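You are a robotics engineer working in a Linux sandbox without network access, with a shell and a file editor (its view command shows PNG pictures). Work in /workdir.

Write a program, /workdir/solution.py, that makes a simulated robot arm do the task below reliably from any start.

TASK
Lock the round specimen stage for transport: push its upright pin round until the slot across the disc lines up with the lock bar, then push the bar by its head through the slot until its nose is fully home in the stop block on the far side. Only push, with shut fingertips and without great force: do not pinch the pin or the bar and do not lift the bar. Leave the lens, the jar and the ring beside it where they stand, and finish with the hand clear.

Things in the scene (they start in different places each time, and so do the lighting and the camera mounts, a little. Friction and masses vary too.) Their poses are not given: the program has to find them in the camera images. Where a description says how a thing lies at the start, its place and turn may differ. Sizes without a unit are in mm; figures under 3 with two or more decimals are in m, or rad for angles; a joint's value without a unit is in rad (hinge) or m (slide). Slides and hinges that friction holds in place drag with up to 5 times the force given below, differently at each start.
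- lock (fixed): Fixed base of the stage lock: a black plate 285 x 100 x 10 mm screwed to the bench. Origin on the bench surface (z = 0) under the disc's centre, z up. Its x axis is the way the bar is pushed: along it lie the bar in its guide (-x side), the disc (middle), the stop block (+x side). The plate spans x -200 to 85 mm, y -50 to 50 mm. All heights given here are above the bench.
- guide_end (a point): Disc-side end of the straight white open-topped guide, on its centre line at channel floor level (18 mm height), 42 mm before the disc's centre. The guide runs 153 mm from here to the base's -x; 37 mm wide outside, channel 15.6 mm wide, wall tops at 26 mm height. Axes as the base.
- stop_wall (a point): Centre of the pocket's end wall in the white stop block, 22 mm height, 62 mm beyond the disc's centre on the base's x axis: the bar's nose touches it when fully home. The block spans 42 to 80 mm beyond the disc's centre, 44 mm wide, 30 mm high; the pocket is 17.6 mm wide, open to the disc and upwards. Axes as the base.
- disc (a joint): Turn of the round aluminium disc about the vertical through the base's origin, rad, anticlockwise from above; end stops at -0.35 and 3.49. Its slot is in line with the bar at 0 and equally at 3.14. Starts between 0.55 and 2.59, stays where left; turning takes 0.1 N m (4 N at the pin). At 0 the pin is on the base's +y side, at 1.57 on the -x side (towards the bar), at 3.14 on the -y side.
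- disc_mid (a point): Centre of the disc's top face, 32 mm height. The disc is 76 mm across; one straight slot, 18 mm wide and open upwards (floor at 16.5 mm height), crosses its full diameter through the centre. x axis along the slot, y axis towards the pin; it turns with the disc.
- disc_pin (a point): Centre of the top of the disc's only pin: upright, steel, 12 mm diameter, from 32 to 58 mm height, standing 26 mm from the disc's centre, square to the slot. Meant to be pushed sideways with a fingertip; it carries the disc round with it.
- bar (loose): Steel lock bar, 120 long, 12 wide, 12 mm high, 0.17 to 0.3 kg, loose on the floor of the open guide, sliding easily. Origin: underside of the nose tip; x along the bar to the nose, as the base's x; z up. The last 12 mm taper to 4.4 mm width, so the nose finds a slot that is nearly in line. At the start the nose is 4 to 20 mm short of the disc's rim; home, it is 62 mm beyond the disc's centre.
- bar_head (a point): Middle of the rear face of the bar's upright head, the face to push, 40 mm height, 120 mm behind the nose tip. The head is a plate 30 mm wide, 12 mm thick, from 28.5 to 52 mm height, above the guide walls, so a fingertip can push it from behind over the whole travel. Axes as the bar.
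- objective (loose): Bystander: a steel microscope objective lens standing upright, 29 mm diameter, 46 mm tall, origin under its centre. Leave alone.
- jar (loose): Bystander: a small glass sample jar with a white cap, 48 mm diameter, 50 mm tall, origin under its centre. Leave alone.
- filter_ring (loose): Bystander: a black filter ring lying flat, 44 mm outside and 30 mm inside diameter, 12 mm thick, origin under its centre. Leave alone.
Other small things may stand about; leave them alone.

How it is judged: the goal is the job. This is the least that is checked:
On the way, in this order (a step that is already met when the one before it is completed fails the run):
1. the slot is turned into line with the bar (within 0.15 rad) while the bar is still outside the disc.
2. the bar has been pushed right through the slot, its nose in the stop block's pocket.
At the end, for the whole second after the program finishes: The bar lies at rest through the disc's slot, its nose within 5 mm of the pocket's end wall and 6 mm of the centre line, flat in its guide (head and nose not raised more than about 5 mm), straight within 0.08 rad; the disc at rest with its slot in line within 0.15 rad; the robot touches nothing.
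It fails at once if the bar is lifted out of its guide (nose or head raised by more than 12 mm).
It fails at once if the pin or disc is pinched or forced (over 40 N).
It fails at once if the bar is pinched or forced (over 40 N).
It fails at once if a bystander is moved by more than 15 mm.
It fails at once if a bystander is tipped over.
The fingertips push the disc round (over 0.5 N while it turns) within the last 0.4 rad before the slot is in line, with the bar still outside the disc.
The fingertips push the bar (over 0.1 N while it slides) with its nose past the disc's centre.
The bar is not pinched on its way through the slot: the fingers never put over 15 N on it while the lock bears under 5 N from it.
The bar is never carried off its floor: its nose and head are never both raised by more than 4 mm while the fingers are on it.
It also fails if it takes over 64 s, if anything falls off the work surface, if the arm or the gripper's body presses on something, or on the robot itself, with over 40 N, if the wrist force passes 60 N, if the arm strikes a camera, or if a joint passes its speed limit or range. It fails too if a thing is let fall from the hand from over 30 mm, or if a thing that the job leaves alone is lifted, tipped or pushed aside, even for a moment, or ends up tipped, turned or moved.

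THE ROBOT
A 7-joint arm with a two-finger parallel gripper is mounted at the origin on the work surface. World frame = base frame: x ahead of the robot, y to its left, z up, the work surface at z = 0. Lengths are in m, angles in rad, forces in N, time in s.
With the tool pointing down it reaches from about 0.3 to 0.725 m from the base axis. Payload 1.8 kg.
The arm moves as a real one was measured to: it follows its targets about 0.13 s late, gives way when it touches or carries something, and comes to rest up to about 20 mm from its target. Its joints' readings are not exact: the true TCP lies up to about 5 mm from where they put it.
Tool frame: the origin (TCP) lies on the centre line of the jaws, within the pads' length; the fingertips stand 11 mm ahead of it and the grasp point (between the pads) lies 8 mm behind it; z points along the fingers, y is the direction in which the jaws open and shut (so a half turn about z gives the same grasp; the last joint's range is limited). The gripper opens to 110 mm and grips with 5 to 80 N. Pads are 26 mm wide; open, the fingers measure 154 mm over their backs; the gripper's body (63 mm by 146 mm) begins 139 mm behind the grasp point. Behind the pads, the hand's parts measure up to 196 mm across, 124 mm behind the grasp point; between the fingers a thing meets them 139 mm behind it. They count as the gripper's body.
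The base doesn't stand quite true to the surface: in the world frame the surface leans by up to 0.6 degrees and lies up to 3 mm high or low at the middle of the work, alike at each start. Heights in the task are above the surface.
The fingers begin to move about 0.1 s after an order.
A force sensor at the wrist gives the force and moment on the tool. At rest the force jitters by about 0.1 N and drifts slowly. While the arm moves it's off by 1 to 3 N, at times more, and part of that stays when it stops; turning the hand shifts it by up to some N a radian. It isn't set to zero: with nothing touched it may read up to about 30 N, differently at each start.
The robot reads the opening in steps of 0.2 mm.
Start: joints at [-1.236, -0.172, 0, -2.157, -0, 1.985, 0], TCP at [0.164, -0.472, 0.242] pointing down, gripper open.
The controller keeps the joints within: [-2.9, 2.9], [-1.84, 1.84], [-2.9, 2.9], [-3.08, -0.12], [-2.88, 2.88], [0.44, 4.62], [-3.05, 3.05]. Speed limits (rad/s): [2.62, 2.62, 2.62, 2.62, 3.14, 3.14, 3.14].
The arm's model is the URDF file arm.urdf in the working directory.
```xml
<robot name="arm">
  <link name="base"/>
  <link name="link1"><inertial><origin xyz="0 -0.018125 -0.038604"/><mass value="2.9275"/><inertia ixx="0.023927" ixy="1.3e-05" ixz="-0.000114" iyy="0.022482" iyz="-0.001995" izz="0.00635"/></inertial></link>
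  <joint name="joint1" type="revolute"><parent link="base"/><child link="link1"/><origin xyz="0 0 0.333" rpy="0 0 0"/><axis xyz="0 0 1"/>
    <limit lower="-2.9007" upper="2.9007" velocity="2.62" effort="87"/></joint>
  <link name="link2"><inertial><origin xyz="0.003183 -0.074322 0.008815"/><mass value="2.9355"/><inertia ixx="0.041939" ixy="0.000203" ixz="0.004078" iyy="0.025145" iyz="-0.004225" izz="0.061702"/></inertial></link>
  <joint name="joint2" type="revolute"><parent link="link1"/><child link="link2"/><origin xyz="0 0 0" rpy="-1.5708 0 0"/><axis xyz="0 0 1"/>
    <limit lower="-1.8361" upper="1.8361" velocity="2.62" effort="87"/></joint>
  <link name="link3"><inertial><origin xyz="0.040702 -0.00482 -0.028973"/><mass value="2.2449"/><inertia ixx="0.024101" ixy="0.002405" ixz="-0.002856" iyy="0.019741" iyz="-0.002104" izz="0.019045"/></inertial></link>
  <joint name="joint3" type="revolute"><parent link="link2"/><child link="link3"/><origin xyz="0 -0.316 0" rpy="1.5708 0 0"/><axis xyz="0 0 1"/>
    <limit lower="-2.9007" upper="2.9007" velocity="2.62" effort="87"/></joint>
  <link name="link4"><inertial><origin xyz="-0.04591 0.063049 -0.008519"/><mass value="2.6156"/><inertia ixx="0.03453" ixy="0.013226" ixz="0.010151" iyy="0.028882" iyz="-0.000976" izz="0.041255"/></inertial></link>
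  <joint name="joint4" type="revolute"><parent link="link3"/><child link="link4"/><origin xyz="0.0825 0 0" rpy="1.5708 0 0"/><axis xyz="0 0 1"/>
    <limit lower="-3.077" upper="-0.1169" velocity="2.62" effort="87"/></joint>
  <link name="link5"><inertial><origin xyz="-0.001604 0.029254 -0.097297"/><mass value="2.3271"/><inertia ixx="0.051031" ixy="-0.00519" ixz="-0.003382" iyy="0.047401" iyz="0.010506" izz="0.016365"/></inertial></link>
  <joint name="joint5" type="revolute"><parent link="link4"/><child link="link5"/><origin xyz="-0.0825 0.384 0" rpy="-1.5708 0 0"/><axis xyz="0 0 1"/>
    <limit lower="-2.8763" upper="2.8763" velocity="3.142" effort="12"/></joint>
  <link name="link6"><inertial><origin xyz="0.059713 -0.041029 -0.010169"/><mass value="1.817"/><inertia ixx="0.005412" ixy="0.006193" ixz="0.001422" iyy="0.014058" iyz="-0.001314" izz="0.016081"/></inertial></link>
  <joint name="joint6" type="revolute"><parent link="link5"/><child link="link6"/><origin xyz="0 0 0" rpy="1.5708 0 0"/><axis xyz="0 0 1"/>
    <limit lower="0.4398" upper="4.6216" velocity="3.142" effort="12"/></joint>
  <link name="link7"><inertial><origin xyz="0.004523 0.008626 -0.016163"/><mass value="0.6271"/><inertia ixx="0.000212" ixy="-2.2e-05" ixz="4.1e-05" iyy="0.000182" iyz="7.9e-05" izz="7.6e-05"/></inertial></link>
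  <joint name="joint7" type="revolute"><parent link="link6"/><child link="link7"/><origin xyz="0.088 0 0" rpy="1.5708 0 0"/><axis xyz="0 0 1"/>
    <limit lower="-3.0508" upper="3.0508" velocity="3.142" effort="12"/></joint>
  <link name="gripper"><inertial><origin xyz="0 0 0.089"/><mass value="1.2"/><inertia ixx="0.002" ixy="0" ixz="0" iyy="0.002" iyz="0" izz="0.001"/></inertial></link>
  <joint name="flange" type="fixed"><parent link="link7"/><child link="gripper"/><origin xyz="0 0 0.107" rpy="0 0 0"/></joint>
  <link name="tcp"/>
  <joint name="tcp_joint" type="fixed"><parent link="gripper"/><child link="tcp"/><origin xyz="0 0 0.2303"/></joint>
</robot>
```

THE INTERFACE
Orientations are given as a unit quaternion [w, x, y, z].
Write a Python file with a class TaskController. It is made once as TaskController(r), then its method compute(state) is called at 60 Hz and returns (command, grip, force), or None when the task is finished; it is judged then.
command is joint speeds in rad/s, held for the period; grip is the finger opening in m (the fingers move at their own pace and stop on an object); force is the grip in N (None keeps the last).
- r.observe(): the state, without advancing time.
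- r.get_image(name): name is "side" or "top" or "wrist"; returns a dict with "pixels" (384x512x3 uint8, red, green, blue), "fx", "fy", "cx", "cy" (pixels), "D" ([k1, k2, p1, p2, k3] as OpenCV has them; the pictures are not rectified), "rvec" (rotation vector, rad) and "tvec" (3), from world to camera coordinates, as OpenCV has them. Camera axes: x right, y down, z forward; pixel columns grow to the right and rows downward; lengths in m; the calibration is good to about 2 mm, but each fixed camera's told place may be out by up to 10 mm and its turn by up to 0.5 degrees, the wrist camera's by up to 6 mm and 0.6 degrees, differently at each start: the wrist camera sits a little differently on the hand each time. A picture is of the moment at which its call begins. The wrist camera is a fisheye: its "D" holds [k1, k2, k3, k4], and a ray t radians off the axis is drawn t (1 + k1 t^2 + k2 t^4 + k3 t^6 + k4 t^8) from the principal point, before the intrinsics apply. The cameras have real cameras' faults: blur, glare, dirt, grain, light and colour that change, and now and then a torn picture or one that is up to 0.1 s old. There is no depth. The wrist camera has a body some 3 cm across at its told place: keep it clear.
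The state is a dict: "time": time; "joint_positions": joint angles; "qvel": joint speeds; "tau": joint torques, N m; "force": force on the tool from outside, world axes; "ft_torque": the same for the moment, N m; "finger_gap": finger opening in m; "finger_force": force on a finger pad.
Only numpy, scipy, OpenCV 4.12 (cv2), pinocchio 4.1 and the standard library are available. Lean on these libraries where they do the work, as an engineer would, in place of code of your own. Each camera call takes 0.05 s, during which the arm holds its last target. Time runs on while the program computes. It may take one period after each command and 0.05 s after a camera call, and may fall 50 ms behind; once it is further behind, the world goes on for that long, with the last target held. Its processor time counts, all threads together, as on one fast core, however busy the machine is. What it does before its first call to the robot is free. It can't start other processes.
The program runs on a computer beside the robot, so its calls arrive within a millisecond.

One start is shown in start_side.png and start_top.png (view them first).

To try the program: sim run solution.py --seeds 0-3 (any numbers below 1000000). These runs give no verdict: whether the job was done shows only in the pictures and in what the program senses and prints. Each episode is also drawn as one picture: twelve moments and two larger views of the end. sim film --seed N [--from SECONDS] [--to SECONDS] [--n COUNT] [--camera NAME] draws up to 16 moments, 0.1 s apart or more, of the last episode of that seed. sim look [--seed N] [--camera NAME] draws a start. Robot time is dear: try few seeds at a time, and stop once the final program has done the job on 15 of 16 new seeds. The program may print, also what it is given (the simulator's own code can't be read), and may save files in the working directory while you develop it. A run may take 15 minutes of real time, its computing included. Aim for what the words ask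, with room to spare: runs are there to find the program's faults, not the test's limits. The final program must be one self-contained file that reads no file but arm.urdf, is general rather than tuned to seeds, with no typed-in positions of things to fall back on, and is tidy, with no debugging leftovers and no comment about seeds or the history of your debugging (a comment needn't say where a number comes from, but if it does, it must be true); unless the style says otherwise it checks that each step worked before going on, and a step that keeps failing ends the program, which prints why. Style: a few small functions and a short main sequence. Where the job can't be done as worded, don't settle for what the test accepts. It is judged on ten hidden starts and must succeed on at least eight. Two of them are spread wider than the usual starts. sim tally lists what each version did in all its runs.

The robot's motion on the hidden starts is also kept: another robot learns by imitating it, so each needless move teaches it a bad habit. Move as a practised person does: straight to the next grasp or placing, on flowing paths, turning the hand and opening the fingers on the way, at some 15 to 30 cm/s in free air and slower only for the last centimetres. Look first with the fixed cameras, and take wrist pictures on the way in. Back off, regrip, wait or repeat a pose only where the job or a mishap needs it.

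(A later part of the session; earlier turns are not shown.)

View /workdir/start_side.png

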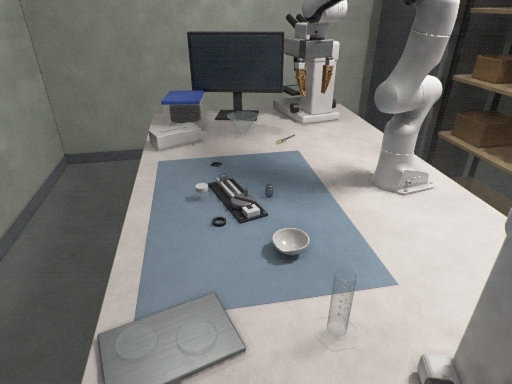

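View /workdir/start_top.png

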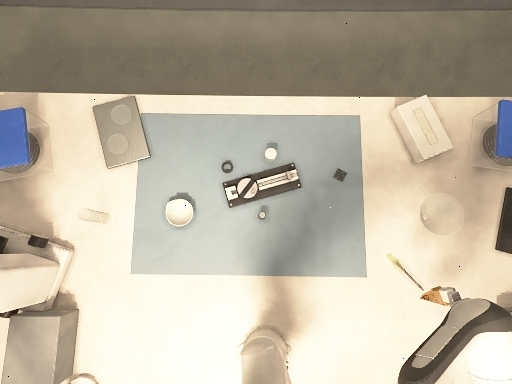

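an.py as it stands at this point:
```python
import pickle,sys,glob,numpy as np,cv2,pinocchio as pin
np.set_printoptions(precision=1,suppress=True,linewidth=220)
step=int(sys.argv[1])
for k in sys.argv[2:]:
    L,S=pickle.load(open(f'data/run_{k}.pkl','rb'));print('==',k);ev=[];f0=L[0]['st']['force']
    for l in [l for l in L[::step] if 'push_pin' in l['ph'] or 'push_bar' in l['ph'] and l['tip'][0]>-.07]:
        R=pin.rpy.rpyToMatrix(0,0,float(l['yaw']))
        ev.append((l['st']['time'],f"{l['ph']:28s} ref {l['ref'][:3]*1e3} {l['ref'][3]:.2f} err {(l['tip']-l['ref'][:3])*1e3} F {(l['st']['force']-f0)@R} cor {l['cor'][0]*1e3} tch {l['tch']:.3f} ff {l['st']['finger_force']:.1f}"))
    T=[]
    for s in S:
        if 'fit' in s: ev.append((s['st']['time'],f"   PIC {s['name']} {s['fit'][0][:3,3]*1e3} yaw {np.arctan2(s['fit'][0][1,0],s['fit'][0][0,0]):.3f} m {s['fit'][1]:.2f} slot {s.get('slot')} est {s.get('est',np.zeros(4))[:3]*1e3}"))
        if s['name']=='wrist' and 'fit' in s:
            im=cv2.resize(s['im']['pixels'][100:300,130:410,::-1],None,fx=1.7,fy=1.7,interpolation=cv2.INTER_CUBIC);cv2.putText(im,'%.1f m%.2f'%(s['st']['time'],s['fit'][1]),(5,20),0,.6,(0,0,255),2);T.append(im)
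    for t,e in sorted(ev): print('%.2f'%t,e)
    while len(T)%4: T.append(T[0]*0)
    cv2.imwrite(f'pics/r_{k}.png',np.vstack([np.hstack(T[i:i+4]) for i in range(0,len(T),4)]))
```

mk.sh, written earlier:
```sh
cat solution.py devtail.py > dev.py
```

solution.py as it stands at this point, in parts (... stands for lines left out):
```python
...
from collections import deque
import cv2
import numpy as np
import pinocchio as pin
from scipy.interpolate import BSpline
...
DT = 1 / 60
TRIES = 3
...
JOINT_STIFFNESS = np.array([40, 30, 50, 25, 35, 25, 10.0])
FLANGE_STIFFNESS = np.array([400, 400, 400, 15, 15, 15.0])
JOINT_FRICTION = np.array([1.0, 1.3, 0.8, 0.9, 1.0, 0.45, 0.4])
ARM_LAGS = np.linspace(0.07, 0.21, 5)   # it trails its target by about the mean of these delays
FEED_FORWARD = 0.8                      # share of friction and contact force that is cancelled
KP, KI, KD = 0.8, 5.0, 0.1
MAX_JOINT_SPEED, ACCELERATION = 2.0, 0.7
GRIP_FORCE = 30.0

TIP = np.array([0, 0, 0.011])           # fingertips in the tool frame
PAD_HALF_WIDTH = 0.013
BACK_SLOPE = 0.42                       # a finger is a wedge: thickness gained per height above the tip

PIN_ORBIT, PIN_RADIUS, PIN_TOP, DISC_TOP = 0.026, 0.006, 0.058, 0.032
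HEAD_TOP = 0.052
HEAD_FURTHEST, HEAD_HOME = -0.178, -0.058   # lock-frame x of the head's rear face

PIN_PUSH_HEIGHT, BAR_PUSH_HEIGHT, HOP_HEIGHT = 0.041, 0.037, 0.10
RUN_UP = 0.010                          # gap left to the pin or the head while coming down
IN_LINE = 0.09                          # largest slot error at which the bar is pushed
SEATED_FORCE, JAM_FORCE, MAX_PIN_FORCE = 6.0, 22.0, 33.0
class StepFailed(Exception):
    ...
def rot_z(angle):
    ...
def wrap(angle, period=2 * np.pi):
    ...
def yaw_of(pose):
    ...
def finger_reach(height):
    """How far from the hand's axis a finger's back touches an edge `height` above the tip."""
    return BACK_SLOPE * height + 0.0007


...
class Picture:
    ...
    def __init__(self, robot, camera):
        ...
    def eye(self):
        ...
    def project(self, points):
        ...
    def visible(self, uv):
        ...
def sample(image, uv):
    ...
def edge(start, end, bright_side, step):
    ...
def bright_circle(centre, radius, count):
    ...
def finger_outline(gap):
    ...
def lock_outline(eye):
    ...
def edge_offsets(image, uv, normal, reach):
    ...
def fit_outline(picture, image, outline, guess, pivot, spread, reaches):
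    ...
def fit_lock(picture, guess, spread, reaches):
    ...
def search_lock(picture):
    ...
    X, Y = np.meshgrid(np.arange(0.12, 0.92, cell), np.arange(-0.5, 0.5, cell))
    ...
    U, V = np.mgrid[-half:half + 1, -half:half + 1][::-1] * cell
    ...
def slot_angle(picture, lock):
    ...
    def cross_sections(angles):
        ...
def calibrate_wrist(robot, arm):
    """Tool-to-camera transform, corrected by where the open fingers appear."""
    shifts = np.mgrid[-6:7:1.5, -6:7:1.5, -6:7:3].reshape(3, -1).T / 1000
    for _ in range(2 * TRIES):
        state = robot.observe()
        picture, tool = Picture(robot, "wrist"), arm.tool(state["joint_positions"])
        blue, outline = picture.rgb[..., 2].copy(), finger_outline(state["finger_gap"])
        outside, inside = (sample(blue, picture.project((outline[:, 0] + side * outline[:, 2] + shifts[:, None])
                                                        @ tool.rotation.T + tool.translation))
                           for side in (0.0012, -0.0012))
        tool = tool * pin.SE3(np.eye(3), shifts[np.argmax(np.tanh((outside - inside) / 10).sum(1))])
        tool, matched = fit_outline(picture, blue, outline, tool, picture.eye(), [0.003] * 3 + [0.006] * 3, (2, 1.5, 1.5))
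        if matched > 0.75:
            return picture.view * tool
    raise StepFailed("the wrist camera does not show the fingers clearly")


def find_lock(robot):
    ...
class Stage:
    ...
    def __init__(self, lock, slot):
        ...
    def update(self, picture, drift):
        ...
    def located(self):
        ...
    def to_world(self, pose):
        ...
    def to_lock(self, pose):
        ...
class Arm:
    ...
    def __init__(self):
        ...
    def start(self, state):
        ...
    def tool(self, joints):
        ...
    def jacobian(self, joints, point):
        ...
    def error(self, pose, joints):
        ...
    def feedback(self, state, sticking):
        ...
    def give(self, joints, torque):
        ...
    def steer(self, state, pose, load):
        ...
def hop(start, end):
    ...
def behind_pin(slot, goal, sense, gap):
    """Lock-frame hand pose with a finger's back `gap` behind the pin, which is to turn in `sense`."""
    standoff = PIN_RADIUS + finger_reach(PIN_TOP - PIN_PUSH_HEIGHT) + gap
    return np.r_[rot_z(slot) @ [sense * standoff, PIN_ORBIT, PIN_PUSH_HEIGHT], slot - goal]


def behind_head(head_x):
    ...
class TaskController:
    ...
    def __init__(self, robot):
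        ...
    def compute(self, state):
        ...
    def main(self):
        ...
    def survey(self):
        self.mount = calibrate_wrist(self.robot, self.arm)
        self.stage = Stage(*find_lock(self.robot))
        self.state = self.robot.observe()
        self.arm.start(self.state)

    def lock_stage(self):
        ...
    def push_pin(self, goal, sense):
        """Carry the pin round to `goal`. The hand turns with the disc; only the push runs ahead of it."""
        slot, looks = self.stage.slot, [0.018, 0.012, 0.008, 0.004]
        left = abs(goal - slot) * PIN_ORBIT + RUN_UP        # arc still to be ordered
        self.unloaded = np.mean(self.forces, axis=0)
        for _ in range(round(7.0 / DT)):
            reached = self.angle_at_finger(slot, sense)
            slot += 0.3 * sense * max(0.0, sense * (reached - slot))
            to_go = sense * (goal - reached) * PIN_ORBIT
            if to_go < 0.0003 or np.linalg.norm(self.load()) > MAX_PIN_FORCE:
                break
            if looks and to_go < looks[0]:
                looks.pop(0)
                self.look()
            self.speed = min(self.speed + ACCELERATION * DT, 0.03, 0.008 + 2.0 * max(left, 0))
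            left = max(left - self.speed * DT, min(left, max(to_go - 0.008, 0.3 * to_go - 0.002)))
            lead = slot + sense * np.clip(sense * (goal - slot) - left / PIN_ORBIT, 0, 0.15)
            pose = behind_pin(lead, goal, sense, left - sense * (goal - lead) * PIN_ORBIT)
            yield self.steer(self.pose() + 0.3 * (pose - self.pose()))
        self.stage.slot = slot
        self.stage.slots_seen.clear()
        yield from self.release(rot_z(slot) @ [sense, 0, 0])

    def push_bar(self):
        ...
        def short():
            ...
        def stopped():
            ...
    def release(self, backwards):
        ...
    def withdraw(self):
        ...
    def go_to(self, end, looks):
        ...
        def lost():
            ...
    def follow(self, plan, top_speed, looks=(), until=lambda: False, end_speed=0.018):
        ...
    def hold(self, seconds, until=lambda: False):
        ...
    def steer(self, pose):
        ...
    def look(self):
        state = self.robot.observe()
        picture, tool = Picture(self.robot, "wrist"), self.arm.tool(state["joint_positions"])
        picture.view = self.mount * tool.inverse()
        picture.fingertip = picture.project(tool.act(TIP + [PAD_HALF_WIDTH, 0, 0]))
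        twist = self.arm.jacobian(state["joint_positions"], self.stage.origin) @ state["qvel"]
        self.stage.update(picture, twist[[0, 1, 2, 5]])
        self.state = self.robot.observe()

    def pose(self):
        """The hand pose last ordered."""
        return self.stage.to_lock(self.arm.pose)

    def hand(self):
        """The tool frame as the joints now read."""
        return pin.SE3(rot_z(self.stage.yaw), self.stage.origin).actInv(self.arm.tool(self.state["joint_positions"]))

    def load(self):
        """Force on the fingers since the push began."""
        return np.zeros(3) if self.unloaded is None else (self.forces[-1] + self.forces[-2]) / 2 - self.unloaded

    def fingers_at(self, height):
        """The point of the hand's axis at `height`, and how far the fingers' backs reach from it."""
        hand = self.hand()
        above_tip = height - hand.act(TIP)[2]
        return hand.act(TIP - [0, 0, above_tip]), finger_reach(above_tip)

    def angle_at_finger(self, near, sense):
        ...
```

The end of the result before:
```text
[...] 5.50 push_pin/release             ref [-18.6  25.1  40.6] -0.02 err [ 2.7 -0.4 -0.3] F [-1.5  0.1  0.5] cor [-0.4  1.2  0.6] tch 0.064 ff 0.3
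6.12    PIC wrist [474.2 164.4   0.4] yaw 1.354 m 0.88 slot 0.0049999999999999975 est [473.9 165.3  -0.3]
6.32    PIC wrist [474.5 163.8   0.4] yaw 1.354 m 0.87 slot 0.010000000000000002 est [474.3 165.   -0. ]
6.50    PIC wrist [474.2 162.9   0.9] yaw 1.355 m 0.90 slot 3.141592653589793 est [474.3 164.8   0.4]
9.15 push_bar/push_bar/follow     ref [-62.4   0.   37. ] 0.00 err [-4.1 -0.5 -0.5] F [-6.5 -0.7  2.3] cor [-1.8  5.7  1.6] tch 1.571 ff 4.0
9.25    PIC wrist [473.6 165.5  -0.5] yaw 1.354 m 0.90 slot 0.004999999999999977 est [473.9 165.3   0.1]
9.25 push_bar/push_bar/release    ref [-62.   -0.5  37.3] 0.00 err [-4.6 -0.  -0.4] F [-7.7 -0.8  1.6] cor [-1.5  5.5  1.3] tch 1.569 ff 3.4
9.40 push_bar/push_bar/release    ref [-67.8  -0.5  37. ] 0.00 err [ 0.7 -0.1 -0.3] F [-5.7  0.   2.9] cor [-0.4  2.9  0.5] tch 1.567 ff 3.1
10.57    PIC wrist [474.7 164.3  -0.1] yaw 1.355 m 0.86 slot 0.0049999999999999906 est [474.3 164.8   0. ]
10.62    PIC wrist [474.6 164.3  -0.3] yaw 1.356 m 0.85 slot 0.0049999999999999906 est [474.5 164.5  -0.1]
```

```bash
cd /workdir; cat > fl.py <<'E'
from solution import *
import pickle,sys
np.set_printoptions(precision=1,suppress=True,linewidth=200)
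class R:
    def get_image(s,n): return sh['im']
    def observe(s): return sh['st']
A=Arm()
for k in sys.argv[1:]:
    L,S=pickle.load(open(f'data/run_{k}.pkl','rb'));sh=[h for h in S if h['name']=='wrist'][0];m=calibrate_wrist(R(),A);print(k,m.inverse().translation*1e3,pin.log3(m.rotation)*1e3);out=[]
    for sh in S:
        if sh['name']!='wrist' or 'fit' not in sh: continue
        P=Picture(R(),'wrist');P.view=m;r,_,b=cv2.split(P.rgb);im=400*(b-r)/(b+r+20);o=finger_outline(.0004);o=o[(o[:,2,0]==1)]
        t,q=fit_outline(P,im,o,pin.SE3.Identity(),np.zeros(3),[.003,.003,1e-5,1e-5,1e-5,1e-5],(4,2,2));out.append('%.0fN(%.1f %.1f)'%(2*sh['st']['finger_force'],*t.translation[:2]*1e3))
    print('  ',*out)
E
python3 fl.py 522_5349 235_5360 466_5267 396_5163 325_5224 720_5188 289_5044
```

```text
522_5349 [  74.2  -24.6 -215.4] [  183.5   181.1 -1564.8]
   0N(0.6 -1.6) 0N(0.7 -1.8) 0N(1.0 -1.7) 0N(0.7 -1.3) 0N(0.8 -1.5) 12N(0.6 -1.5) 12N(0.7 -1.3) 13N(0.6 -1.3) 11N(0.4 -1.5) 0N(0.2 -1.5) 0N(-0.1 -1.4) 0N(0.1 -1.6) 11N(0.6 -1.8) 0N(0.3 -1.5) 0N(0.3 -1.5)
235_5360 [  75.9  -25.7 -206.9] [  182.3   182.2 -1564.1]
   0N(1.0 -1.1) 0N(0.9 -1.3) 0N(1.1 -1.0) 0N(1.2 -0.5) 0N(1.2 -0.5) 11N(1.3 -0.6) 10N(1.0 -0.5) 9N(0.7 -0.7) 8N(0.6 -0.8) 0N(0.4 -1.4) 0N(-0.1 -1.2) 0N(0.7 -0.8) 7N(0.9 -0.3) 0N(0.7 -1.2) 0N(0.7 -1.2)
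466_5267 [  76.   -23.  -210.1] [  182.5   181.4 -1565.3]
   0N(1.1 -1.5) 0N(1.2 -1.8) 0N(1.8 -2.4) 0N(1.4 -1.4) 0N(1.4 -1.0) 21N(1.3 -1.1) 20N(1.4 -0.1) 21N(1.6 -0.2) 18N(1.5 -0.6) 0N(1.4 -0.9) 0N(1.4 -0.9) 0N(1.3 -0.9) 9N(1.5 -1.2) 0N(2.3 -1.2) 0N(2.4 -1.2)
396_5163 [  71.7  -26.2 -213.9] [  183.9   183.2 -1559.8]
   0N(0.6 -1.5) 0N(0.7 -1.4) 0N(0.9 -1.6) 0N(0.5 -1.9) 0N(0.5 -1.1) 0N(0.8 -1.3) 19N(0.9 -1.5) 16N(0.7 -1.6) 16N(0.7 -1.4) 0N(0.8 -1.5) 0N(0.7 -1.5) 0N(0.6 -1.5) 7N(0.7 -1.6) 0N(0.6 -1.5) 0N(0.6 -1.5)
325_5224 [  77.8  -19.3 -210.1] [  180.5   183.3 -1566.8]
   0N(0.6 -0.9) 0N(0.6 -0.9) 0N(0.8 -0.8) 0N(0.8 -0.9) 0N(0.7 -0.5) 23N(0.7 -0.9) 22N(1.2 -0.4) 21N(0.9 -0.5) 21N(0.9 -0.5) 0N(0.6 -0.9) 0N(0.6 -0.8) 0N(0.7 -0.8) 0N(0.9 -0.9) 0N(0.9 -0.8) 0N(0.9 -0.6)
720_5188 [  79.4  -25.6 -212. ] [  180.8   182.  -1558.3]
   0N(1.4 -1.7) 0N(1.6 -1.7) 0N(1.5 -2.0) 0N(1.3 -1.1) 0N(1.8 -1.2) 19N(1.3 -1.6) 19N(1.2 -1.3) 18N(1.2 -1.4) 17N(1.2 -1.5) 0N(1.6 -1.6) 0N(1.4 -1.3) 0N(1.2 -1.5) 0N(1.1 -1.5) 0N(1.2 -1.5) 0N(1.3 -1.6)
289_5044 [  75.6  -25.2 -210.1] [  185.3   179.3 -1563.7]
   0N(0.5 -1.3) 0N(0.6 -1.4) 0N(0.6 -1.3) 0N(0.9 -1.2) 0N(1.1 -0.9) 22N(0.5 -1.3) 20N(1.1 -0.8) 21N(1.5 -0.2) 22N(1.3 -0.3) 0N(0.9 -0.7) 0N(0.8 -0.9) 0N(1.0 -0.7) 0N(1.4 -1.4) 0N(1.6 -0.9) 0N(1.6 -0.5)
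```

```bash
cd /workdir; cat > rg.py <<'E'
from solution import *
import pickle,sys,solution
from scipy.optimize import least_squares
np.set_printoptions(precision=2,suppress=True,linewidth=200)
class R:
    def get_image(s,n): return sh['im']
    def observe(s): return sh['st']
_f=solution.fit_lock
def f(*a):
    global last;last=_f(*a);return last
solution.fit_lock=f
X=[];Y=[];K=sys.argv[1:]
for i,k in enumerate(K):
    L,S=pickle.load(open(f'data/run_{k}.pkl','rb'));c=TaskController(R());f0=L[0]['st']['force']
    sh=[h for h in S if h['name']=='wrist'][0];c.mount=calibrate_wrist(R(),c.arm)
    sh=[h for h in S if h['name']=='top'][0];c.stage=Stage(*find_lock(R()));x=[];y=[]
    for sh in S:
        if sh['name']=='wrist' and 'fit' in sh:
            c.look();T=c.arm.tool(sh['st']['joint_positions']);F=(sh['st']['force']-f0)*(sh['st']['finger_force']>1)
            if T.translation[2]>.15: continue
            C=np.zeros((2,2*len(K)));C[:,2*i:2*i+2]=np.eye(2);X.append(np.c_[T.rotation[:2,:2],F[:2],C]);Y.append(last[0].translation[:2]*1e3)
X=np.vstack(X);Y=np.hstack(Y);p=least_squares(lambda p:X@p-Y,np.linalg.lstsq(X,Y,rcond=None)[0],loss='cauchy',f_scale=.4);print(p.x[:3],np.median(abs(p.fun)))
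E
python3 rg.py 522_5349 235_5360 466_5267 396_5163 325_5224 720_5188 289_5044;for k in 522_5349 235_5360 466_5267 396_5163 325_5224 720_5188 289_5044; do python3 rg.py $k; done
```

```text
[-2.31 -0.01 -0.09] 0.3880967777825237
[-2.65 -0.07 -0.07] 0.35650535949409345
[-3.13 -0.32 -0.1 ] 0.21986899373524693
[-2.18  0.5  -0.09] 0.1847644713491352
[-0.78 -0.7  -0.09] 0.4289787007420074
[-3.03  0.32 -0.07] 0.28876794319800325
[-0.73  0.26 -0.1 ] 0.33791560144788946
[-2.18 -0.43 -0.07] 0.2906231122988743
```

```bash
cd /workdir; python3 - <<'E'
s=open('solution.py').read()
s=s.replace('''
PIN_ORBIT,''','''ARM_FLEX = 0.00009                      # m/N by which the hand yields unseen by the joint readings
FINGER_YIELD = 0.00012                  # m/N by which a finger's back yields to what it pushes
MOUNT_BIAS = np.array([0.002, 0, 0])    # added to the camera's place so that sightings agree as the hand turns

PIN_ORBIT,''')
s=s.replace("return picture.view * tool\n","return picture.view * tool * pin.SE3(np.eye(3), -MOUNT_BIAS)\n")
s=s.replace("tool.act(TIP + [PAD_HALF_WIDTH, 0, 0])","tool.act(TIP + MOUNT_BIAS + [PAD_HALF_WIDTH, 0, 0])")
s=s.replace('''        state = self.robot.observe()
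        picture, tool = Picture(self.robot, "wrist"), self.arm.tool(state["joint_positions"])
''','''        self.state = self.robot.observe()
        picture, tool = Picture(self.robot, "wrist"), self.tool()
''').replace('''self.arm.jacobian(state["joint_positions"], self.stage.origin) @ state["qvel"]''','''self.arm.jacobian(self.state["joint_positions"], self.stage.origin) @ self.state["qvel"]''')
s=s.replace('''    def hand(self):
        """The tool frame as the joints now read."""
        return pin.SE3(rot_z(self.stage.yaw), self.stage.origin).actInv(self.arm.tool(self.state["joint_positions"]))
''','''    def tool(self):
        """Where the tool frame now is in the world."""
        return pin.SE3(np.eye(3), ARM_FLEX * self.load() * [1, 1, 0]) * self.arm.tool(self.state["joint_positions"])

    def hand(self):
        return pin.SE3(rot_z(self.stage.yaw), self.stage.origin).actInv(self.tool())
''')
s=s.replace("finger_reach(above_tip)\n","finger_reach(above_tip) - FINGER_YIELD * np.hypot(*self.load()[:2])\n")
s=s.replace("BACK_SLOPE * height + 0.0007","BACK_SLOPE * height + 0.0025")
open('solution.py','w').write(s)
E
cat > rg2.py <<'E'
from solution import *
import pickle,sys,solution
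np.set_printoptions(precision=2,suppress=True,linewidth=200)
class R:
    def get_image(s,n): return sh['im']
    def observe(s): return sh['st']
for k in sys.argv[1:]:
    L,S=pickle.load(open(f'data/run_{k}.pkl','rb'));c=TaskController(R())
    sh=[h for h in S if h['name']=='wrist'][0];c.mount=calibrate_wrist(R(),c.arm)
    sh=[h for h in S if h['name']=='top'][0];c.stage=Stage(*find_lock(R()));W=[h for h in S if h['name']=='wrist' and 'fit' in h]
    th=c.stage.slot;goal=np.pi*round(th/np.pi);sense=np.sign(goal-th);first=None;after=[];est=[]
    for l in L:
        while W and W[0]['st']['time']<l['st']['time']:
            sh=W.pop(0);c.look();est.append(c.stage.origin*1e3)
            if l['ph'].startswith('go_to') and first is not None and sh.get('slot') is not None: after.append(wrap(sh['slot'],np.pi))
        c.state=l['st'];c.forces.append(l['st']['force']);p=l['ph']
        push=('push_pin' in p or 'turn_disc' == p or 'push_bar' in p) and 'release' not in p
        if push and c.unloaded is None: c.unloaded=np.mean(c.forces,0);th0=c.stage.slot
        if not push: c.unloaded=None
        if push and 'bar' not in p:
            r=c.angle_at_finger(l['ref'][3]+goal,sense);F=np.hypot(*c.load()[:2]);h=c.hand().act(TIP)[2]
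            if first is None and l['st']['finger_force']>2: first=(r-th0)*sense*26
        if push and 'bar' in p: ce,re=c.fingers_at(HEAD_TOP);short=HEAD_HOME-ce[0]-re;Fb=np.hypot(*c.load()[:2])
    print(k,'sense',sense,'F %.1f z %.1f first contact early by %.1f; true ahead of model by %.1f mm; bar short %.1f at %.1f N'%(F,h*1e3,-first,(np.median(after)-(r-goal))*sense*26,short*1e3,Fb),'est spread',np.std(est[3:],0))
E
python3 rg2.py 522_5349 235_5360 466_5267 396_5163 325_5224 720_5188 289_5044
```

```text
522_5349 sense 1.0 F 8.9 z 42.7 first contact early by 1.3; true ahead of model by 1.0 mm; bar short 0.5 at 3.9 N est spread [0.29 0.74 0.55]
235_5360 sense 1.0 F 8.0 z 42.0 first contact early by 2.6; true ahead of model by 1.1 mm; bar short 1.1 at 5.2 N est spread [0.37 0.29 0.14]
466_5267 sense 1.0 F 15.4 z 41.5 first contact early by 1.0; true ahead of model by 0.8 mm; bar short -0.1 at 4.1 N est spread [0.21 0.3  0.2 ]
396_5163 sense -1.0 F 13.7 z 40.4 first contact early by -1.3; true ahead of model by 0.7 mm; bar short 0.4 at 5.0 N est spread [0.33 0.32 0.32]
325_5224 sense 1.0 F 19.1 z 41.2 first contact early by 0.9; true ahead of model by -0.6 mm; bar short -0.4 at 7.9 N est spread [0.42 0.21 0.39]
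720_5188 sense -1.0 F 14.0 z 41.8 first contact early by -1.3; true ahead of model by 0.6 mm; bar short 0.1 at 7.8 N est spread [0.3  0.44 0.27]
289_5044 sense 1.0 F 17.5 z 43.5 first contact early by 0.6; true ahead of model by -0.6 mm; bar short -0.1 at 7.6 N est spread [0.32 0.2  0.41]
```

```bash
cd /workdir; sed -i 's/BACK_SLOPE \* height + 0.0025/BACK_SLOPE * height + 0.0028/; s/\[0.018, 0.012, 0.008, 0.004\]/[0.015, 0.007]/' solution.py; sh mk.sh; (sim run dev.py --seeds 8-11; sim run dev.py --seeds 0) | grep -v drawn | tee out.txt; python3 sm.py $(awk '/key/{print $2}' out.txt)
```

View /workdir/pics/ends.png

```text
seed 8: ran (12.3 s)
  peaks (forces smoothed over 0.04 s; joint_speed as a share of its limit): {'wrist_N': 16.16, 'joint_speed': 0.3}
  printed:
    slot before bar 0.050 seated True short 0.2
    key 337_5231
seed 9: ran (13.25 s)
  peaks (forces smoothed over 0.04 s; joint_speed as a share of its limit): {'wrist_N': 22.51, 'joint_speed': 0.3}
  printed:
    slot before bar 0.065 seated True short -0.1
    key 525_5432
seed 10: ran (17.3 s)
  peaks (forces smoothed over 0.04 s; joint_speed as a share of its limit): {'wrist_N': 17.8, 'joint_speed': 0.44}
  printed:
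    slot before bar 0.055 seated True short 1.2
    key 902_5210
seed 11: ran (11.73 s)
  peaks (forces smoothed over 0.04 s; joint_speed as a share of its limit): {'wrist_N': 9.64, 'joint_speed': 0.39}
  printed:
    slot before bar 0.050 seated True short 1.0
    key 648_4946
4 run
seed 0: ran (17.4 s)
  peaks (forces smoothed over 0.04 s; joint_speed as a share of its limit): {'wrist_N': 20.88, 'joint_speed': 0.35}
  printed:
    slot before bar -0.039 seated True short 2.4
    key 406_5250
1 run
337_5231 th0 0.78 fixed pics 2 m [0.6, 0.87] go_to/push_pin/go_to/push_bar/withdraw
    pin z 39.2-43.6  bar z 34.6-39.6 y 2.2 barF 7.9 free ff 0.0 end slot [np.float64(0.025), np.float64(0.025)]
525_5432 th0 0.60 fixed pics 2 m [0.87, 0.93] go_to/push_pin/go_to/push_bar/withdraw
    pin z 39.4-43.8  bar z 34.9-40.0 y 2.5 barF 7.5 free ff 0.2 end slot [np.float64(0.21), np.float64(0.21)]
902_5210 th0 1.42 fixed pics 2 m [0.72, 0.89] go_to/push_pin/go_to/push_bar/withdraw
    pin z 39.1-43.5  bar z 36.5-38.9 y 1.8 barF 7.9 free ff 0.0 end slot [np.float64(0.04), np.float64(0.04)]
648_4946 th0 2.48 fixed pics 2 m [0.74, 0.85] go_to/push_pin/go_to/push_bar/withdraw
    pin z 39.8-43.4  bar z 36.5-38.2 y 1.5 barF 9.0 free ff 0.0 end slot [np.float64(0.03), np.float64(0.035)]
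406_5250 th0 1.67 fixed pics 2 m [0.54, 0.73] go_to/push_pin/go_to/push_bar/withdraw
    pin z 41.2-43.8  bar z 36.5-38.6 y 1.8 barF 8.4 free ff 1.7 end slot [None, None]
```

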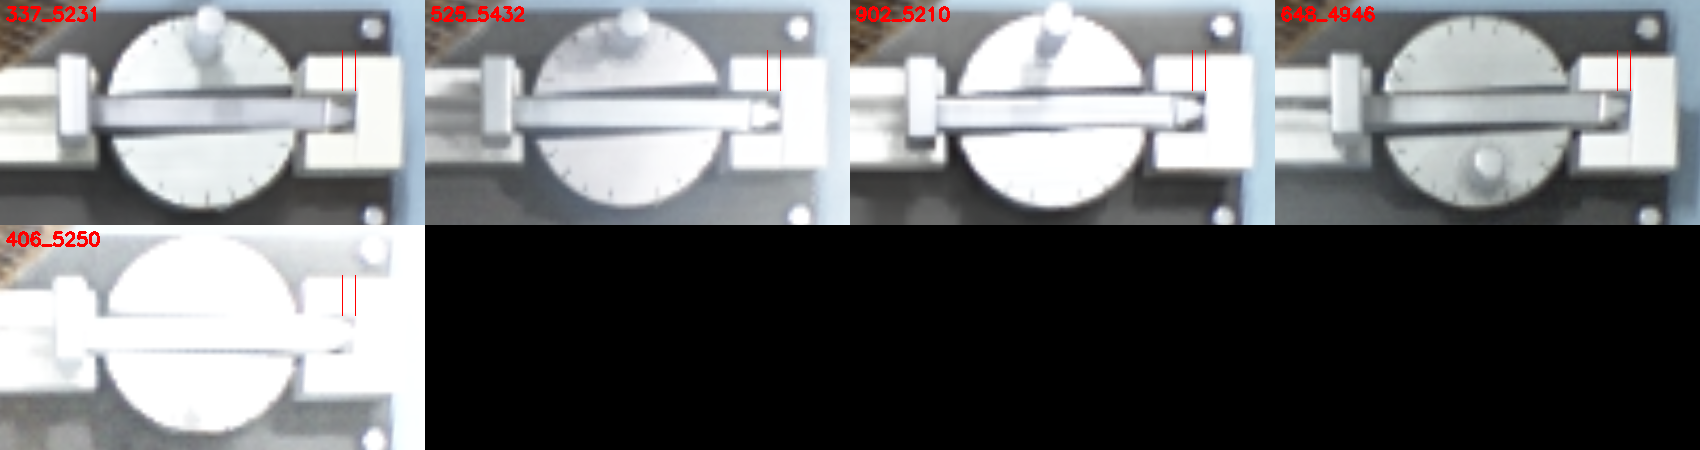

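```bash
cd /workdir; python3 an.py 12 902_5210 406_5250 525_5432 | cut -c1-160;  python3 rg2.py 337_5231 525_5432 902_5210 648_4946 406_5250
```

```text
== 902_5210
0.05    PIC top [530.1  59.7  -0.2] yaw 1.217 m 0.97 slot 1.42 est [0. 0. 0.]
2.03    PIC wrist [539.5  54.3   0.2] yaw 1.226 m 0.89 slot 1.425 est [539.5  53.3   0.3]
2.30    PIC wrist [540.   54.7   0.4] yaw 1.223 m 0.85 slot 1.4200000000000002 est [539.8  54.2   0.3]
2.52    PIC wrist [541.1  55.1  -0.5] yaw 1.237 m 0.72 slot None est [539.9  53.7   0.4]
2.70    PIC wrist [540.   55.9  -0.4] yaw 1.224 m 0.86 slot 1.415 est [539.9  55.    0.1]
2.88    PIC wrist [539.7  56.   -1.1] yaw 1.222 m 0.93 slot 1.415 est [539.8  55.6  -0.4]
3.75 push_pin                     ref [-29.  -17.3  41. ] 1.42 err [-1.7 -4.3  0. ] F [-0.6 -0.9  0.6] cor [-0.9  0.4  3.2] tch 1.818 ff 0.0
3.95 push_pin                     ref [-28.5 -11.3  41. ] 1.39 err [-0.4 -5.2 -1.9] F [ 0.2 -0.9 -0.2] cor [-0.4  1.5  4.5] tch 1.576 ff 0.0
4.15 push_pin                     ref [-28.9  -5.   41. ] 1.26 err [-0.1 -5.4 -0.3] F [-0.1 -0.7  0.4] cor [-0.6  2.3  5.6] tch 1.370 ff 0.3
4.35 push_pin                     ref [-28.5  -1.5  41. ] 1.20 err [-1.2 -6.8  1.7] F [-2.  -6.   0.6] cor [-1.1  5.   5.3] tch 1.346 ff 2.9
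4.55 push_pin                     ref [-28.5  -1.3  41. ] 1.19 err [-1.6 -6.2  1.7] F [ -4.7 -12.    2.4] cor [-1.1 10.1  5.3] tch 1.354 ff 6.0
4.75 push_pin                     ref [-28.5  -0.8  41. ] 1.18 err [-1.6 -5.4  1.1] F [ -7.1 -13.    6.5] cor [-1.1 14.7  5.3] tch 1.308 ff 7.8
4.95 push_pin                     ref [-28.1   2.7  41. ] 1.07 err [-2.  -4.4  1.1] F [ -8.1 -13.6   6. ] cor [-1.1 17.   5.3] tch 1.156 ff 8.2
5.15 push_pin                     ref [-26.8   8.5  41. ] 0.87 err [-2.7 -3.4  1. ] F [-12.4 -11.4   6.9] cor [-1.1 16.8  5.3] tch 0.925 ff 8.7
5.35 push_pin                     ref [-24.3  14.6  41. ] 0.62 err [-2.8 -2.   1. ] F [-13.7  -9.9   6.5] cor [-1.1 15.3  5.3] tch 0.663 ff 8.6
5.42    PIC wrist [539.4  55.1  -1.3] yaw 1.225 m 0.92 slot None est [539.5  55.3  -0.7]
5.60 push_pin                     ref [-21.5  20.6  41. ] 0.30 err [-0.6 -0.7  1.3] F [-13.6  -4.4   7.7] cor [-1.1 12.6  5.3] tch 0.356 ff 7.9
5.78    PIC wrist [539.3  55.1  -0.9] yaw 1.222 m 0.85 slot 0.26 est [539.4  55.2  -0.7]
5.85 push_pin                     ref [-18.6  23.5  41. ] 0.15 err [-0.6  0.5  1.5] F [-14.6  -2.2   6.8] cor [-1.1 10.2  5.3] tch 0.221 ff 8.0
6.05 push_pin                     ref [-16.5  25.6  41. ] 0.02 err [-0.9  0.   1.6] F [-13.3   0.2   7. ] cor [-1.1  8.1  5.3] tch 0.142 ff 7.5
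6.25 push_pin                     ref [-15.   26.3  41. ] -0.02 err [-1.6  0.3  1.5] F [-14.    2.8   9. ] cor [-1.1  7.   5.3] tch 0.115 ff 8.3
6.45 push_pin                     ref [-14.6  26.8  41. ] -0.05 err [-1.1  0.5  1.5] F [-13.4   2.7   8.7] cor [-1.1  6.5  5.3] tch 0.080 ff 7.9
6.65 push_pin                     ref [-14.4  26.9  41. ] -0.06 err [-0.8  0.7  1.5] F [-13.7   3.    8.5] cor [-1.1  6.1  5.3] tch 0.066 ff 8.0
6.85 push_pin                     ref [-14.4  26.9  41. ] -0.06 err [-0.6  0.8  1.5] F [-13.6   2.9   8.8] cor [-1.1  5.5  5.3] tch 0.055 ff 7.9
7.05 push_pin                     ref [-14.3  26.9  41. ] -0.06 err [-0.6  0.8  1.5] F [-13.3   2.8   8.7] cor [-1.1  4.9  5.3] tch 0.052 ff 7.9
7.25 push_pin                     ref [-14.3  26.9  41. ] -0.06 err [-0.6  0.8  1.5] F [-13.5   2.6   8.4] cor [-1.1  4.3  5.3] tch 0.053 ff 7.8
7.45 push_pin                     ref [-14.3  26.9  41. ] -0.06 err [-0.6  0.8  1.5] F [-13.4   2.5   8.6] cor [-1.1  3.8  5.3] tch 0.053 ff 7.7
7.65 push_pin                     ref [-14.3  26.9  41. ] -0.06 err [-0.6  0.8  1.5] F [-13.2   2.6   8.4] cor [-1.1  3.3  5.3] tch 0.051 ff 7.7
7.85 push_pin                     ref [-14.3  26.9  41. ] -0.06 err [-0.6  0.8  1.5] F [-13.2   2.4   8.5] cor [-1.1  2.7  5.3] tch 0.052 ff 7.7
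8.05 push_pin                     ref [-14.3  26.9  41. ] -0.06 err [-0.6  0.8  1.5] F [-13.1   2.5   8.4] cor [-1.1  2.2  5.3] tch 0.051 ff 7.6
8.25 push_pin                     ref [-14.3  26.9  41. ] -0.06 err [-0.6  0.8  1.5] F [-13.3   2.4   8.4] cor [-1.1  1.7  5.3] tch 0.052 ff 7.6
8.45 push_pin                     ref [-14.3  26.9  41. ] -0.06 err [-0.6  0.8  1.5] F [-13.1   2.1   8.2] cor [-1.1  1.2  5.3] tch 0.050 ff 7.6
8.65 push_pin                     ref [-14.3  26.9  41. ] -0.06 err [-0.6  0.8  1.5] F [-13.    2.2   8.4] cor [-1.1  0.7  5.3] tch 0.051 ff 7.5
8.85 push_pin                     ref [-14.3  26.9  41. ] -0.06 err [-0.7  0.8  1.5] F [-12.5   2.4   7.9] cor [-1.1  0.3  5.3] tch 0.050 ff 7.3
9.05 push_pin                     ref [-14.3  26.9  41. ] -0.06 err [-0.7  0.8  1.5] F [-11.9   2.3   8. ] cor [-1.1 -0.1  5.3] tch 0.048 ff 7.0
9.25 push_pin                     ref [-14.3  27.   41. ] -0.06 err [-0.7  0.8  1.5] F [-11.6   2.1   8. ] cor [-1.1 -0.4  5.3] tch 0.047 ff 6.8
9.45 push_pin                     ref [-14.3  27.   41. ] -0.06 err [-0.7  0.8  1.5] F [-11.3   2.3   7.6] cor [-1.1 -0.7  5.3] tch 0.046 ff 6.7
9.65 push_pin                     ref [-14.3  27.   41. ] -0.06 err [-0.7  0.8  1.5] F [-11.    2.2   7.3] cor [-1.1 -0.9  5.3] tch 0.043 ff 6.6
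9.85 push_pin                     ref [-14.2  27.   41. ] -0.06 err [-0.8  0.8  1.5] F [-10.9   2.3   7.4] cor [-1.1 -1.1  5.3] tch 0.044 ff 6.5
10.05 push_pin                     ref [-14.2  27.   41. ] -0.06 err [-0.8  0.8  1.5] F [-11.    2.3   7.6] cor [-1.1 -1.3  5.3] tch 0.045 ff 6.5
10.25 push_pin                     ref [-14.2  27.   41. ] -0.06 err [-0.8  0.8  1.5] F [-11.2   2.1   7.5] cor [-1.1 -1.4  5.3] tch 0.046 ff 6.5
10.45 push_pin                     ref [-14.2  27.   41. ] -0.06 err [-0.8  0.8  1.5] F [-11.1   2.2   7.3] cor [-1.1 -1.6  5.3] tch 0.046 ff 6.5
10.65 push_pin                     ref [-14.2  27.   41. ] -0.06 err [-0.8  0.8  1.5] F [-11.    2.3   7.6] cor [-1.1 -1.8  5.3] tch 0.046 ff 6.5
10.85 push_pin/release             ref [-20.5  27.5  42.4] -0.06 err [ 3.7 -0.3 -0.2] F [-1.   0.1  0.9] cor [-0.   0.1  0. ] tch 0.051 ff 0.4
11.43    PIC wrist [539.7  54.9  -0.7] yaw 1.221 m 0.85 slot 0.054999999999999986 est [539.6  55.1  -0.7]
11.63    PIC wrist [539.8  54.6  -0.7] yaw 1.221 m 0.90 slot 0.054999999999999986 est [539.8  55.   -0.7]
11.82    PIC wrist [539.4  53.9  -0.4] yaw 1.223 m 0.85 slot 0.04999999999999998 est [539.7  54.9  -0.5]
14.40 push_bar/push_bar/follow     ref [-66.3   0.   37. ] -0.00 err [-3.4  0.1 -0.4] F [-0.6  0.5  0. ] cor [0.  0.2 1.9] tch 1.568 ff 0.3
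14.58    PIC wrist [539.2  55.8  -1. ] yaw 1.222 m 0.89 slot 0.035 est [539.5  55.5  -0.7]
14.65 push_bar/push_bar/release    ref [-64.7  -0.4  37.1] 0.00 err [-2.4  0.3 -0.4] F [-7.4 -0.1  2. ] cor [0.1 0.2 1.3] tch 1.567 ff 3.7
15.90    PIC wrist [540.4  54.8  -1. ] yaw 1.221 m 0.95 slot 0.039999999999999994 est [540.   55.1  -0.8]
15.95    PIC wrist [540.4  54.8  -1.1] yaw 1.221 m 0.94 slot 0.039999999999999994 est [540.2  54.9  -0.9]
== 406_5250
0.05    PIC top [598.8  67.3   0.1] yaw 1.082 m 0.97 slot 1.665 est [0. 0. 0.]
2.17    PIC wrist [609.   68.6  -3.7] yaw 1.078 m 0.85 slot None est [604.4  65.   -1.9]
2.43    PIC wrist [602.2  64.5  -1.8] yaw 1.089 m 0.82 slot None est [604.   65.3  -2. ]
2.63    PIC wrist [602.4  65.9  -0.3] yaw 1.091 m 0.76 slot None est [602.4  64.8  -1.2]
2.83    PIC wrist [602.7  66.   -2.3] yaw 1.084 m 0.73 slot None est [602.1  64.9  -1.3]
3.02    PIC wrist [602.2  66.4  -4.3] yaw 1.085 m 0.79 slot None est [601.6  65.2  -1.6]
3.75 push_pin                     ref [-28.2  22.3  41. ] -1.48 err [-0.7 -0.3  1.8] F [ 0.1 -0.3 -0.7] cor [0.4 0.5 3.7] tch 1.293 ff 0.0
3.95 push_pin                     ref [-27.7  16.6  41. ] -1.48 err [-1.9  5.7  0.2] F [ 0.   0.2 -0.3] cor [-0.7  0.7  3.4] tch 1.307 ff 0.0
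4.15 push_pin                     ref [-28.7  10.4  41. ] -1.37 err [-0.4  5.1  1.1] F [-0.6  4.1  5.3] cor [-1.9  1.9  2.7] tch 1.541 ff 4.0
4.35 push_pin                     ref [-28.7   7.8  41. ] -1.33 err [-0.8  6.5  2. ] F [-2.2 11.2  6.3] cor [-1.9  4.7  2.7] tch 1.532 ff 7.1
4.55 push_pin                     ref [-28.7   7.8  41. ] -1.33 err [-0.9  6.1  2.1] F [-3.  15.4  6.7] cor [-1.9  9.5  2.7] tch 1.524 ff 8.6
4.75 push_pin                     ref [-28.6   7.1  41. ] -1.33 err [-1.3  4.4  2.1] F [-4.4 16.3  7.5] cor [-1.9 13.1  2.7] tch 1.609 ff 9.4
4.95 push_pin                     ref [-28.1   2.6  41. ] -1.26 err [-1.4  3.4  2.1] F [-5.6 17.2  9.4] cor [-1.9 13.4  2.7] tch 1.809 ff 10.9
5.15 push_pin                     ref [-27.9  -3.3  41. ] -1.06 err [-1.1  3.6  2.2] F [-8.9 17.5  8.8] cor [-1.9 11.8  2.7] tch 2.010 ff 11.0
5.35 push_pin                     ref [-26.5  -9.3  41. ] -0.84 err [-1.6  3.8  2.2] F [-10.8  14.    9.8] cor [-1.9 10.   2.7] tch 2.231 ff 10.6
5.55 push_pin                     ref [-24.5 -13.9  41. ] -0.66 err [-2.3  3.4  2.2] F [-13.4  11.7   9.8] cor [-1.9  8.9  2.7] tch 2.409 ff 10.6
5.73    PIC wrist [600.5  67.2  -3.2] yaw 1.111 m 0.62 slot None est [601.5  65.8  -2. ]
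5.80 push_pin                     ref [-21.8 -18.3  41.2] -0.47 err [-2.7  1.9  2.4] F [-15.    8.4   8.6] cor [-1.9  8.1  2.7] tch 2.610 ff 10.2
6.00 push_pin                     ref [-18.9 -21.4  41. ] -0.30 err [-3.1  1.7  2.5] F [-15.5   5.3   9.2] cor [-1.9  7.5  2.7] tch 2.753 ff 10.2
6.20 push_pin                     ref [-16.7 -23.4  41. ] -0.18 err [-3.2  1.1  2.4] F [-16.3   4.    8.7] cor [-1.9  7.5  2.7] tch 2.854 ff 9.8
6.25    PIC wrist [601.1  67.2  -3.8] yaw 1.085 m 0.63 slot None est [601.5  66.3  -2.4]
6.45 push_pin                     ref [-15.5 -25.   41. ] -0.07 err [-1.8  0.1  2.8] F [-16.6   2.    8.3] cor [-1.9  7.2  2.7] tch 2.967 ff 9.9
6.65 push_pin                     ref [-14.9 -26.3  41. ] 0.02 err [-0.7 -0.   2.7] F [-16.4  -0.3   7.8] cor [-1.9  6.3  2.7] tch 3.035 ff 9.6
6.85 push_pin                     ref [-14.6 -26.7  41. ] 0.05 err [-0.6 -0.2  2.7] F [-14.8  -1.1   7.7] cor [-1.9  5.2  2.7] tch 3.052 ff 8.7
7.05 push_pin                     ref [-14.6 -26.8  41. ] 0.05 err [-0.8 -0.4  2.8] F [-13.1  -0.    7.9] cor [-1.9  4.6  2.7] tch 3.059 ff 8.2
7.25 push_pin                     ref [-14.5 -26.8  41. ] 0.05 err [-0.9 -0.4  2.8] F [-11.2   0.2   6.7] cor [-1.9  4.3  2.7] tch 3.066 ff 7.1
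7.45 push_pin                     ref [-14.5 -26.8  41. ] 0.05 err [-1.  -0.4  2.8] F [-10.   -0.2   6.2] cor [-1.9  4.4  2.7] tch 3.067 ff 6.3
7.65 push_pin                     ref [-14.5 -26.8  41. ] 0.06 err [-1.1 -0.4  2.8] F [-9.3 -0.1  6. ] cor [-1.9  4.6  2.7] tch 3.068 ff 5.9
7.85 push_pin                     ref [-14.5 -26.8  41. ] 0.06 err [-1.1 -0.4  2.8] F [-8.7  0.   5.6] cor [-1.9  4.9  2.7] tch 3.069 ff 5.5
8.05 push_pin                     ref [-14.5 -26.8  41. ] 0.06 err [-1.1 -0.4  2.8] F [-8.2  0.1  5.4] cor [-1.9  5.3  2.7] tch 3.070 ff 5.5
8.25 push_pin                     ref [-14.5 -26.9  41. ] 0.06 err [-1.1 -0.4  2.8] F [-8.5  0.   5.9] cor [-1.9  5.7  2.7] tch 3.070 ff 5.5
8.45 push_pin                     ref [-14.5 -26.9  41. ] 0.06 err [-1.1 -0.4  2.8] F [-8.4  0.1  6.1] cor [-1.9  6.1  2.7] tch 3.069 ff 5.6
8.65 push_pin                     ref [-14.5 -26.9  41. ] 0.06 err [-1.1 -0.4  2.8] F [-8.9  0.   5.9] cor [-1.9  6.5  2.7] tch 3.068 ff 5.7
8.85 push_pin                     ref [-14.5 -26.9  41. ] 0.06 err [-1.1 -0.4  2.8] F [-9.1  0.   5.9] cor [-1.9  6.8  2.7] tch 3.067 ff 5.8
9.05 push_pin                     ref [-14.5 -26.9  41. ] 0.06 err [-1.1 -0.4  2.8] F [-9.6 -0.   6. ] cor [-1.9  7.2  2.7] tch 3.065 ff 5.9
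9.25 push_pin                     ref [-14.5 -26.9  41. ] 0.06 err [-1.1 -0.4  2.8] F [-9.7  0.1  6.3] cor [-1.9  7.5  2.7] tch 3.064 ff 6.0
9.45 push_pin                     ref [-14.5 -26.9  41. ] 0.06 err [-1.1 -0.4  2.8] F [-9.8 -0.1  6. ] cor [-1.9  7.8  2.7] tch 3.064 ff 6.0
9.65 push_pin                     ref [-14.5 -26.9  41. ] 0.06 err [-1.1 -0.4  2.8] F [-10.2  -0.1   6.4] cor [-1.9  8.   2.7] tch 3.063 ff 6.1
9.85 push_pin                     ref [-14.5 -26.9  41. ] 0.06 err [-1.1 -0.4  2.8] F [-10.1  -0.3   6.4] cor [-1.9  8.3  2.7] tch 3.062 ff 6.1
10.05 push_pin                     ref [-14.5 -26.9  41. ] 0.06 err [-1.1 -0.4  2.8] F [-10.5  -0.3   6.1] cor [-1.9  8.5  2.7] tch 3.061 ff 6.2
10.25 push_pin                     ref [-14.5 -26.9  41. ] 0.06 err [-1.1 -0.3  2.8] F [-10.6  -0.2   6.5] cor [-1.9  8.7  2.7] tch 3.060 ff 6.2
10.45 push_pin                     ref [-14.5 -26.9  41. ] 0.06 err [-1.1 -0.4  2.8] F [-10.6  -0.4   6.2] cor [-1.9  8.9  2.7] tch 3.060 ff 6.3
10.65 push_pin                     ref [-14.5 -26.9  41. ] 0.06 err [-1.1 -0.4  2.8] F [-10.5  -0.4   6.4] cor [-1.9  9.1  2.7] tch 3.061 ff 6.3
10.85 push_pin/release             ref [-16.8 -26.8  41.9] 0.06 err [ 2.  -0.5  1.8] F [-9.   0.7  6.2] cor [-0.9  3.9  0.4] tch 3.137 ff 5.9
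11.55    PIC wrist [602.6  66.7  -3.5] yaw 1.084 m 0.54 slot None est [601.5  66.3  -2.4]
11.73    PIC wrist [602.1  66.   -2.3] yaw 1.086 m 0.61 slot 3.105 est [601.6  66.2  -2.4]
11.93    PIC wrist [601.7  65.3  -1.5] yaw 1.086 m 0.59 slot 3.1 est [601.8  66.1  -2.2]
14.60 push_bar/push_bar/follow     ref [-63.8   0.   37. ] 0.00 err [-5.1  0.1 -0.5] F [-2.9  0.6  1.6] cor [ 1.6 -1.7  1.8] tch 1.571 ff 1.5
14.68    PIC wrist [601.1  67.3  -3.1] yaw 1.087 m 0.68 slot None est [601.5  66.7  -2.4]
14.85 push_bar/push_bar/release    ref [-70.9  -0.8  36.9] 0.00 err [ 2.1 -0.3 -0.1] F [-4.2  0.6  1.5] cor [0.1 1.4 0.4] tch 1.569 ff 1.9
16.00    PIC wrist [602.9  66.3  -2.8] yaw 1.085 m 0.76 slot None est [602.2  66.5  -2.6]
16.05    PIC wrist [602.9  66.4  -2.8] yaw 1.085 m 0.75 slot None est [602.5  66.5  -2.6]
== 525_5432
0.05    PIC top [637.6  61.1  -0.1] yaw 1.846 m 0.99 slot 0.6 est [0. 0. 0.]
2.27    PIC wrist [636.3  54.3   1.6] yaw 1.858 m 0.96 slot 0.61 est [636.1  53.1   1.5]
2.52    PIC wrist [636.4  54.2   2.7] yaw 1.855 m 0.98 slot 0.605 est [636.4  54.4   2. ]
2.73    PIC wrist [636.4  55.    2.7] yaw 1.850 m 0.96 slot 0.605 est [636.3  54.6   2.4]
2.92    PIC wrist [636.4  55.4   2. ] yaw 1.850 m 0.96 slot 0.6 est [636.4  55.2   2.2]
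3.10    PIC wrist [636.1  55.3   1.4] yaw 1.851 m 0.94 slot 0.595 est [636.1  55.1   2. ]
3.95 push_pin                     ref [-32.9   9.   41. ] 0.60 err [-3.6 -2.1  0.4] F [ 0.   0.3 -0.2] cor [-0.2  1.1  3.6] tch 1.013 ff 0.0
4.15 push_pin                     ref [-28.1  12.6  41. ] 0.58 err [-3.9 -3.9 -1.6] F [ 0.5 -0.1 -0.4] cor [-0.5  2.2  4.7] tch 0.794 ff 0.0
4.35    PIC wrist [635.3  55.5   1.7] yaw 1.852 m 0.88 slot None est [635.7  55.3   1.9]
4.35 push_pin                     ref [-24.2  17.   41.1] 0.45 err [-2.6 -2.8  0. ] F [ 0.3 -0.   0. ] cor [-1.3  3.1  5.5] tch 0.531 ff 0.0
4.60 push_pin                     ref [-20.5  19.9  41. ] 0.37 err [-5.5 -4.   1.2] F [-4.3 -2.4  0.4] cor [-1.9  5.2  5.2] tch 0.510 ff 2.4
4.80 push_pin                     ref [-20.2  20.1  41. ] 0.36 err [-5.6 -3.7  0.9] F [-11.4  -4.8   1.8] cor [-1.9 10.   5.2] tch 0.521 ff 6.0
5.00 push_pin                     ref [-20.2  20.1  41. ] 0.36 err [-5.4 -3.5  0.5] F [-15.7  -6.4   3.2] cor [-1.9 15.1  5.2] tch 0.530 ff 8.4
5.20 push_pin                     ref [-20.1  20.2  41. ] 0.36 err [-4.8 -2.8  0.1] F [-18.7  -5.5   7.3] cor [-1.9 19.3  5.2] tch 0.495 ff 10.5
5.40 push_pin                     ref [-18.1  21.9  41. ] 0.27 err [-3.6 -1.6  0. ] F [-20.8  -5.6   6.5] cor [-1.9 21.2  5.2] tch 0.356 ff 10.9
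5.48    PIC wrist [635.3  54.6   1.2] yaw 1.850 m 0.89 slot 0.31000000000000005 est [635.5  54.9   1.7]
5.65 push_pin                     ref [-16.4  25.4  41. ] 0.04 err [ 0.7 -0.8  0.2] F [-19.7  -1.5   7. ] cor [-1.9 19.2  5.2] tch 0.087 ff 10.5
5.85 push_pin                     ref [-14.7  26.7  41. ] -0.04 err [ 0.6 -0.2  0.3] F [-17.7   0.3   5.8] cor [-1.9 15.7  5.2] tch 0.023 ff 9.6
6.05 push_pin                     ref [-14.1  27.1  41. ] -0.07 err [-0.1 -0.1  0.4] F [-17.3   1.3   6.1] cor [-1.9 13.3  5.2] tch 0.022 ff 9.4
6.25 push_pin                     ref [-14.   27.1  41. ] -0.07 err [-0.3 -0.   0.4] F [-15.1   1.8   6.4] cor [-1.9 11.9  5.2] tch 0.019 ff 8.4
6.45 push_pin                     ref [-14.   27.1  41. ] -0.07 err [-0.4 -0.1  0.5] F [-13.1   1.8   6. ] cor [-1.9 11.   5.2] tch 0.013 ff 7.4
6.65 push_pin/release             ref [-18.8  27.   41.4] -0.07 err [3.3 0.2 0.3] F [-1.1 -0.1  2. ] cor [-0.3  1.5  0.5] tch -0.003 ff 1.1
7.27    PIC wrist [636.2  53.9   1.7] yaw 1.848 m 0.94 slot 0.06499999999999999 est [635.7  54.9   1.6]
7.47    PIC wrist [636.2  53.7   1.2] yaw 1.847 m 0.89 slot 0.06499999999999999 est [635.7  54.8   1.6]
7.67    PIC wrist [636.   53.5   0.1] yaw 1.846 m 0.87 slot 0.06499999999999999 est [635.6  54.7   1.2]
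10.40 push_bar/push_bar/follow     ref [-62.5  -0.   37. ] 0.00 err [-4.2  0.6 -0. ] F [-2.4 -0.2 -0.4] cor [-4.8 -1.8  4.4] tch 1.571 ff 1.2
10.53    PIC wrist [634.9  54.6   0.6] yaw 1.850 m 0.90 slot 0.01999999999999999 est [635.2  54.7   1. ]
10.65 push_bar/push_bar/release    ref [-65.6  -0.1  37.1] -0.00 err [-0.2  0.3 -0.1] F [-6.5 -0.   1. ] cor [-1.4  1.   1.5] tch 1.569 ff 3.5
11.85    PIC wrist [636.7  53.6   0.7] yaw 1.847 m 0.93 slot 0.21000000000000002 est [636.   54.    0.9]
11.90    PIC wrist [636.7  53.6   0.8] yaw 1.848 m 0.93 slot 0.21000000000000002 est [636.4  53.8   0.8]
337_5231 sense -1.0 F 12.8 z 42.0 first contact early by -3.4; true ahead of model by -0.9 mm; bar short 0.1 at 5.3 N est spread [0.37 0.26 0.24]
525_5432 sense -1.0 F 12.9 z 41.5 first contact early by -2.3; true ahead of model by -1.4 mm; bar short -0.1 at 5.6 N est spread [0.37 0.18 0.37]
902_5210 sense -1.0 F 11.2 z 42.5 first contact early by -2.1; true ahead of model by -0.3 mm; bar short 0.7 at 5.0 N est spread [0.16 0.32 0.25]
648_4946 sense 1.0 F 7.8 z 39.9 first contact early by 1.5; true ahead of model by 1.8 mm; bar short 0.8 at 5.9 N est spread [0.34 0.5  0.32]
406_5250 sense 1.0 F 10.6 z 43.8 first contact early by 3.0; true ahead of model by 1.1 mm; bar short 2.0 at 5.6 N est spread [0.19 0.62 0.38]
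```

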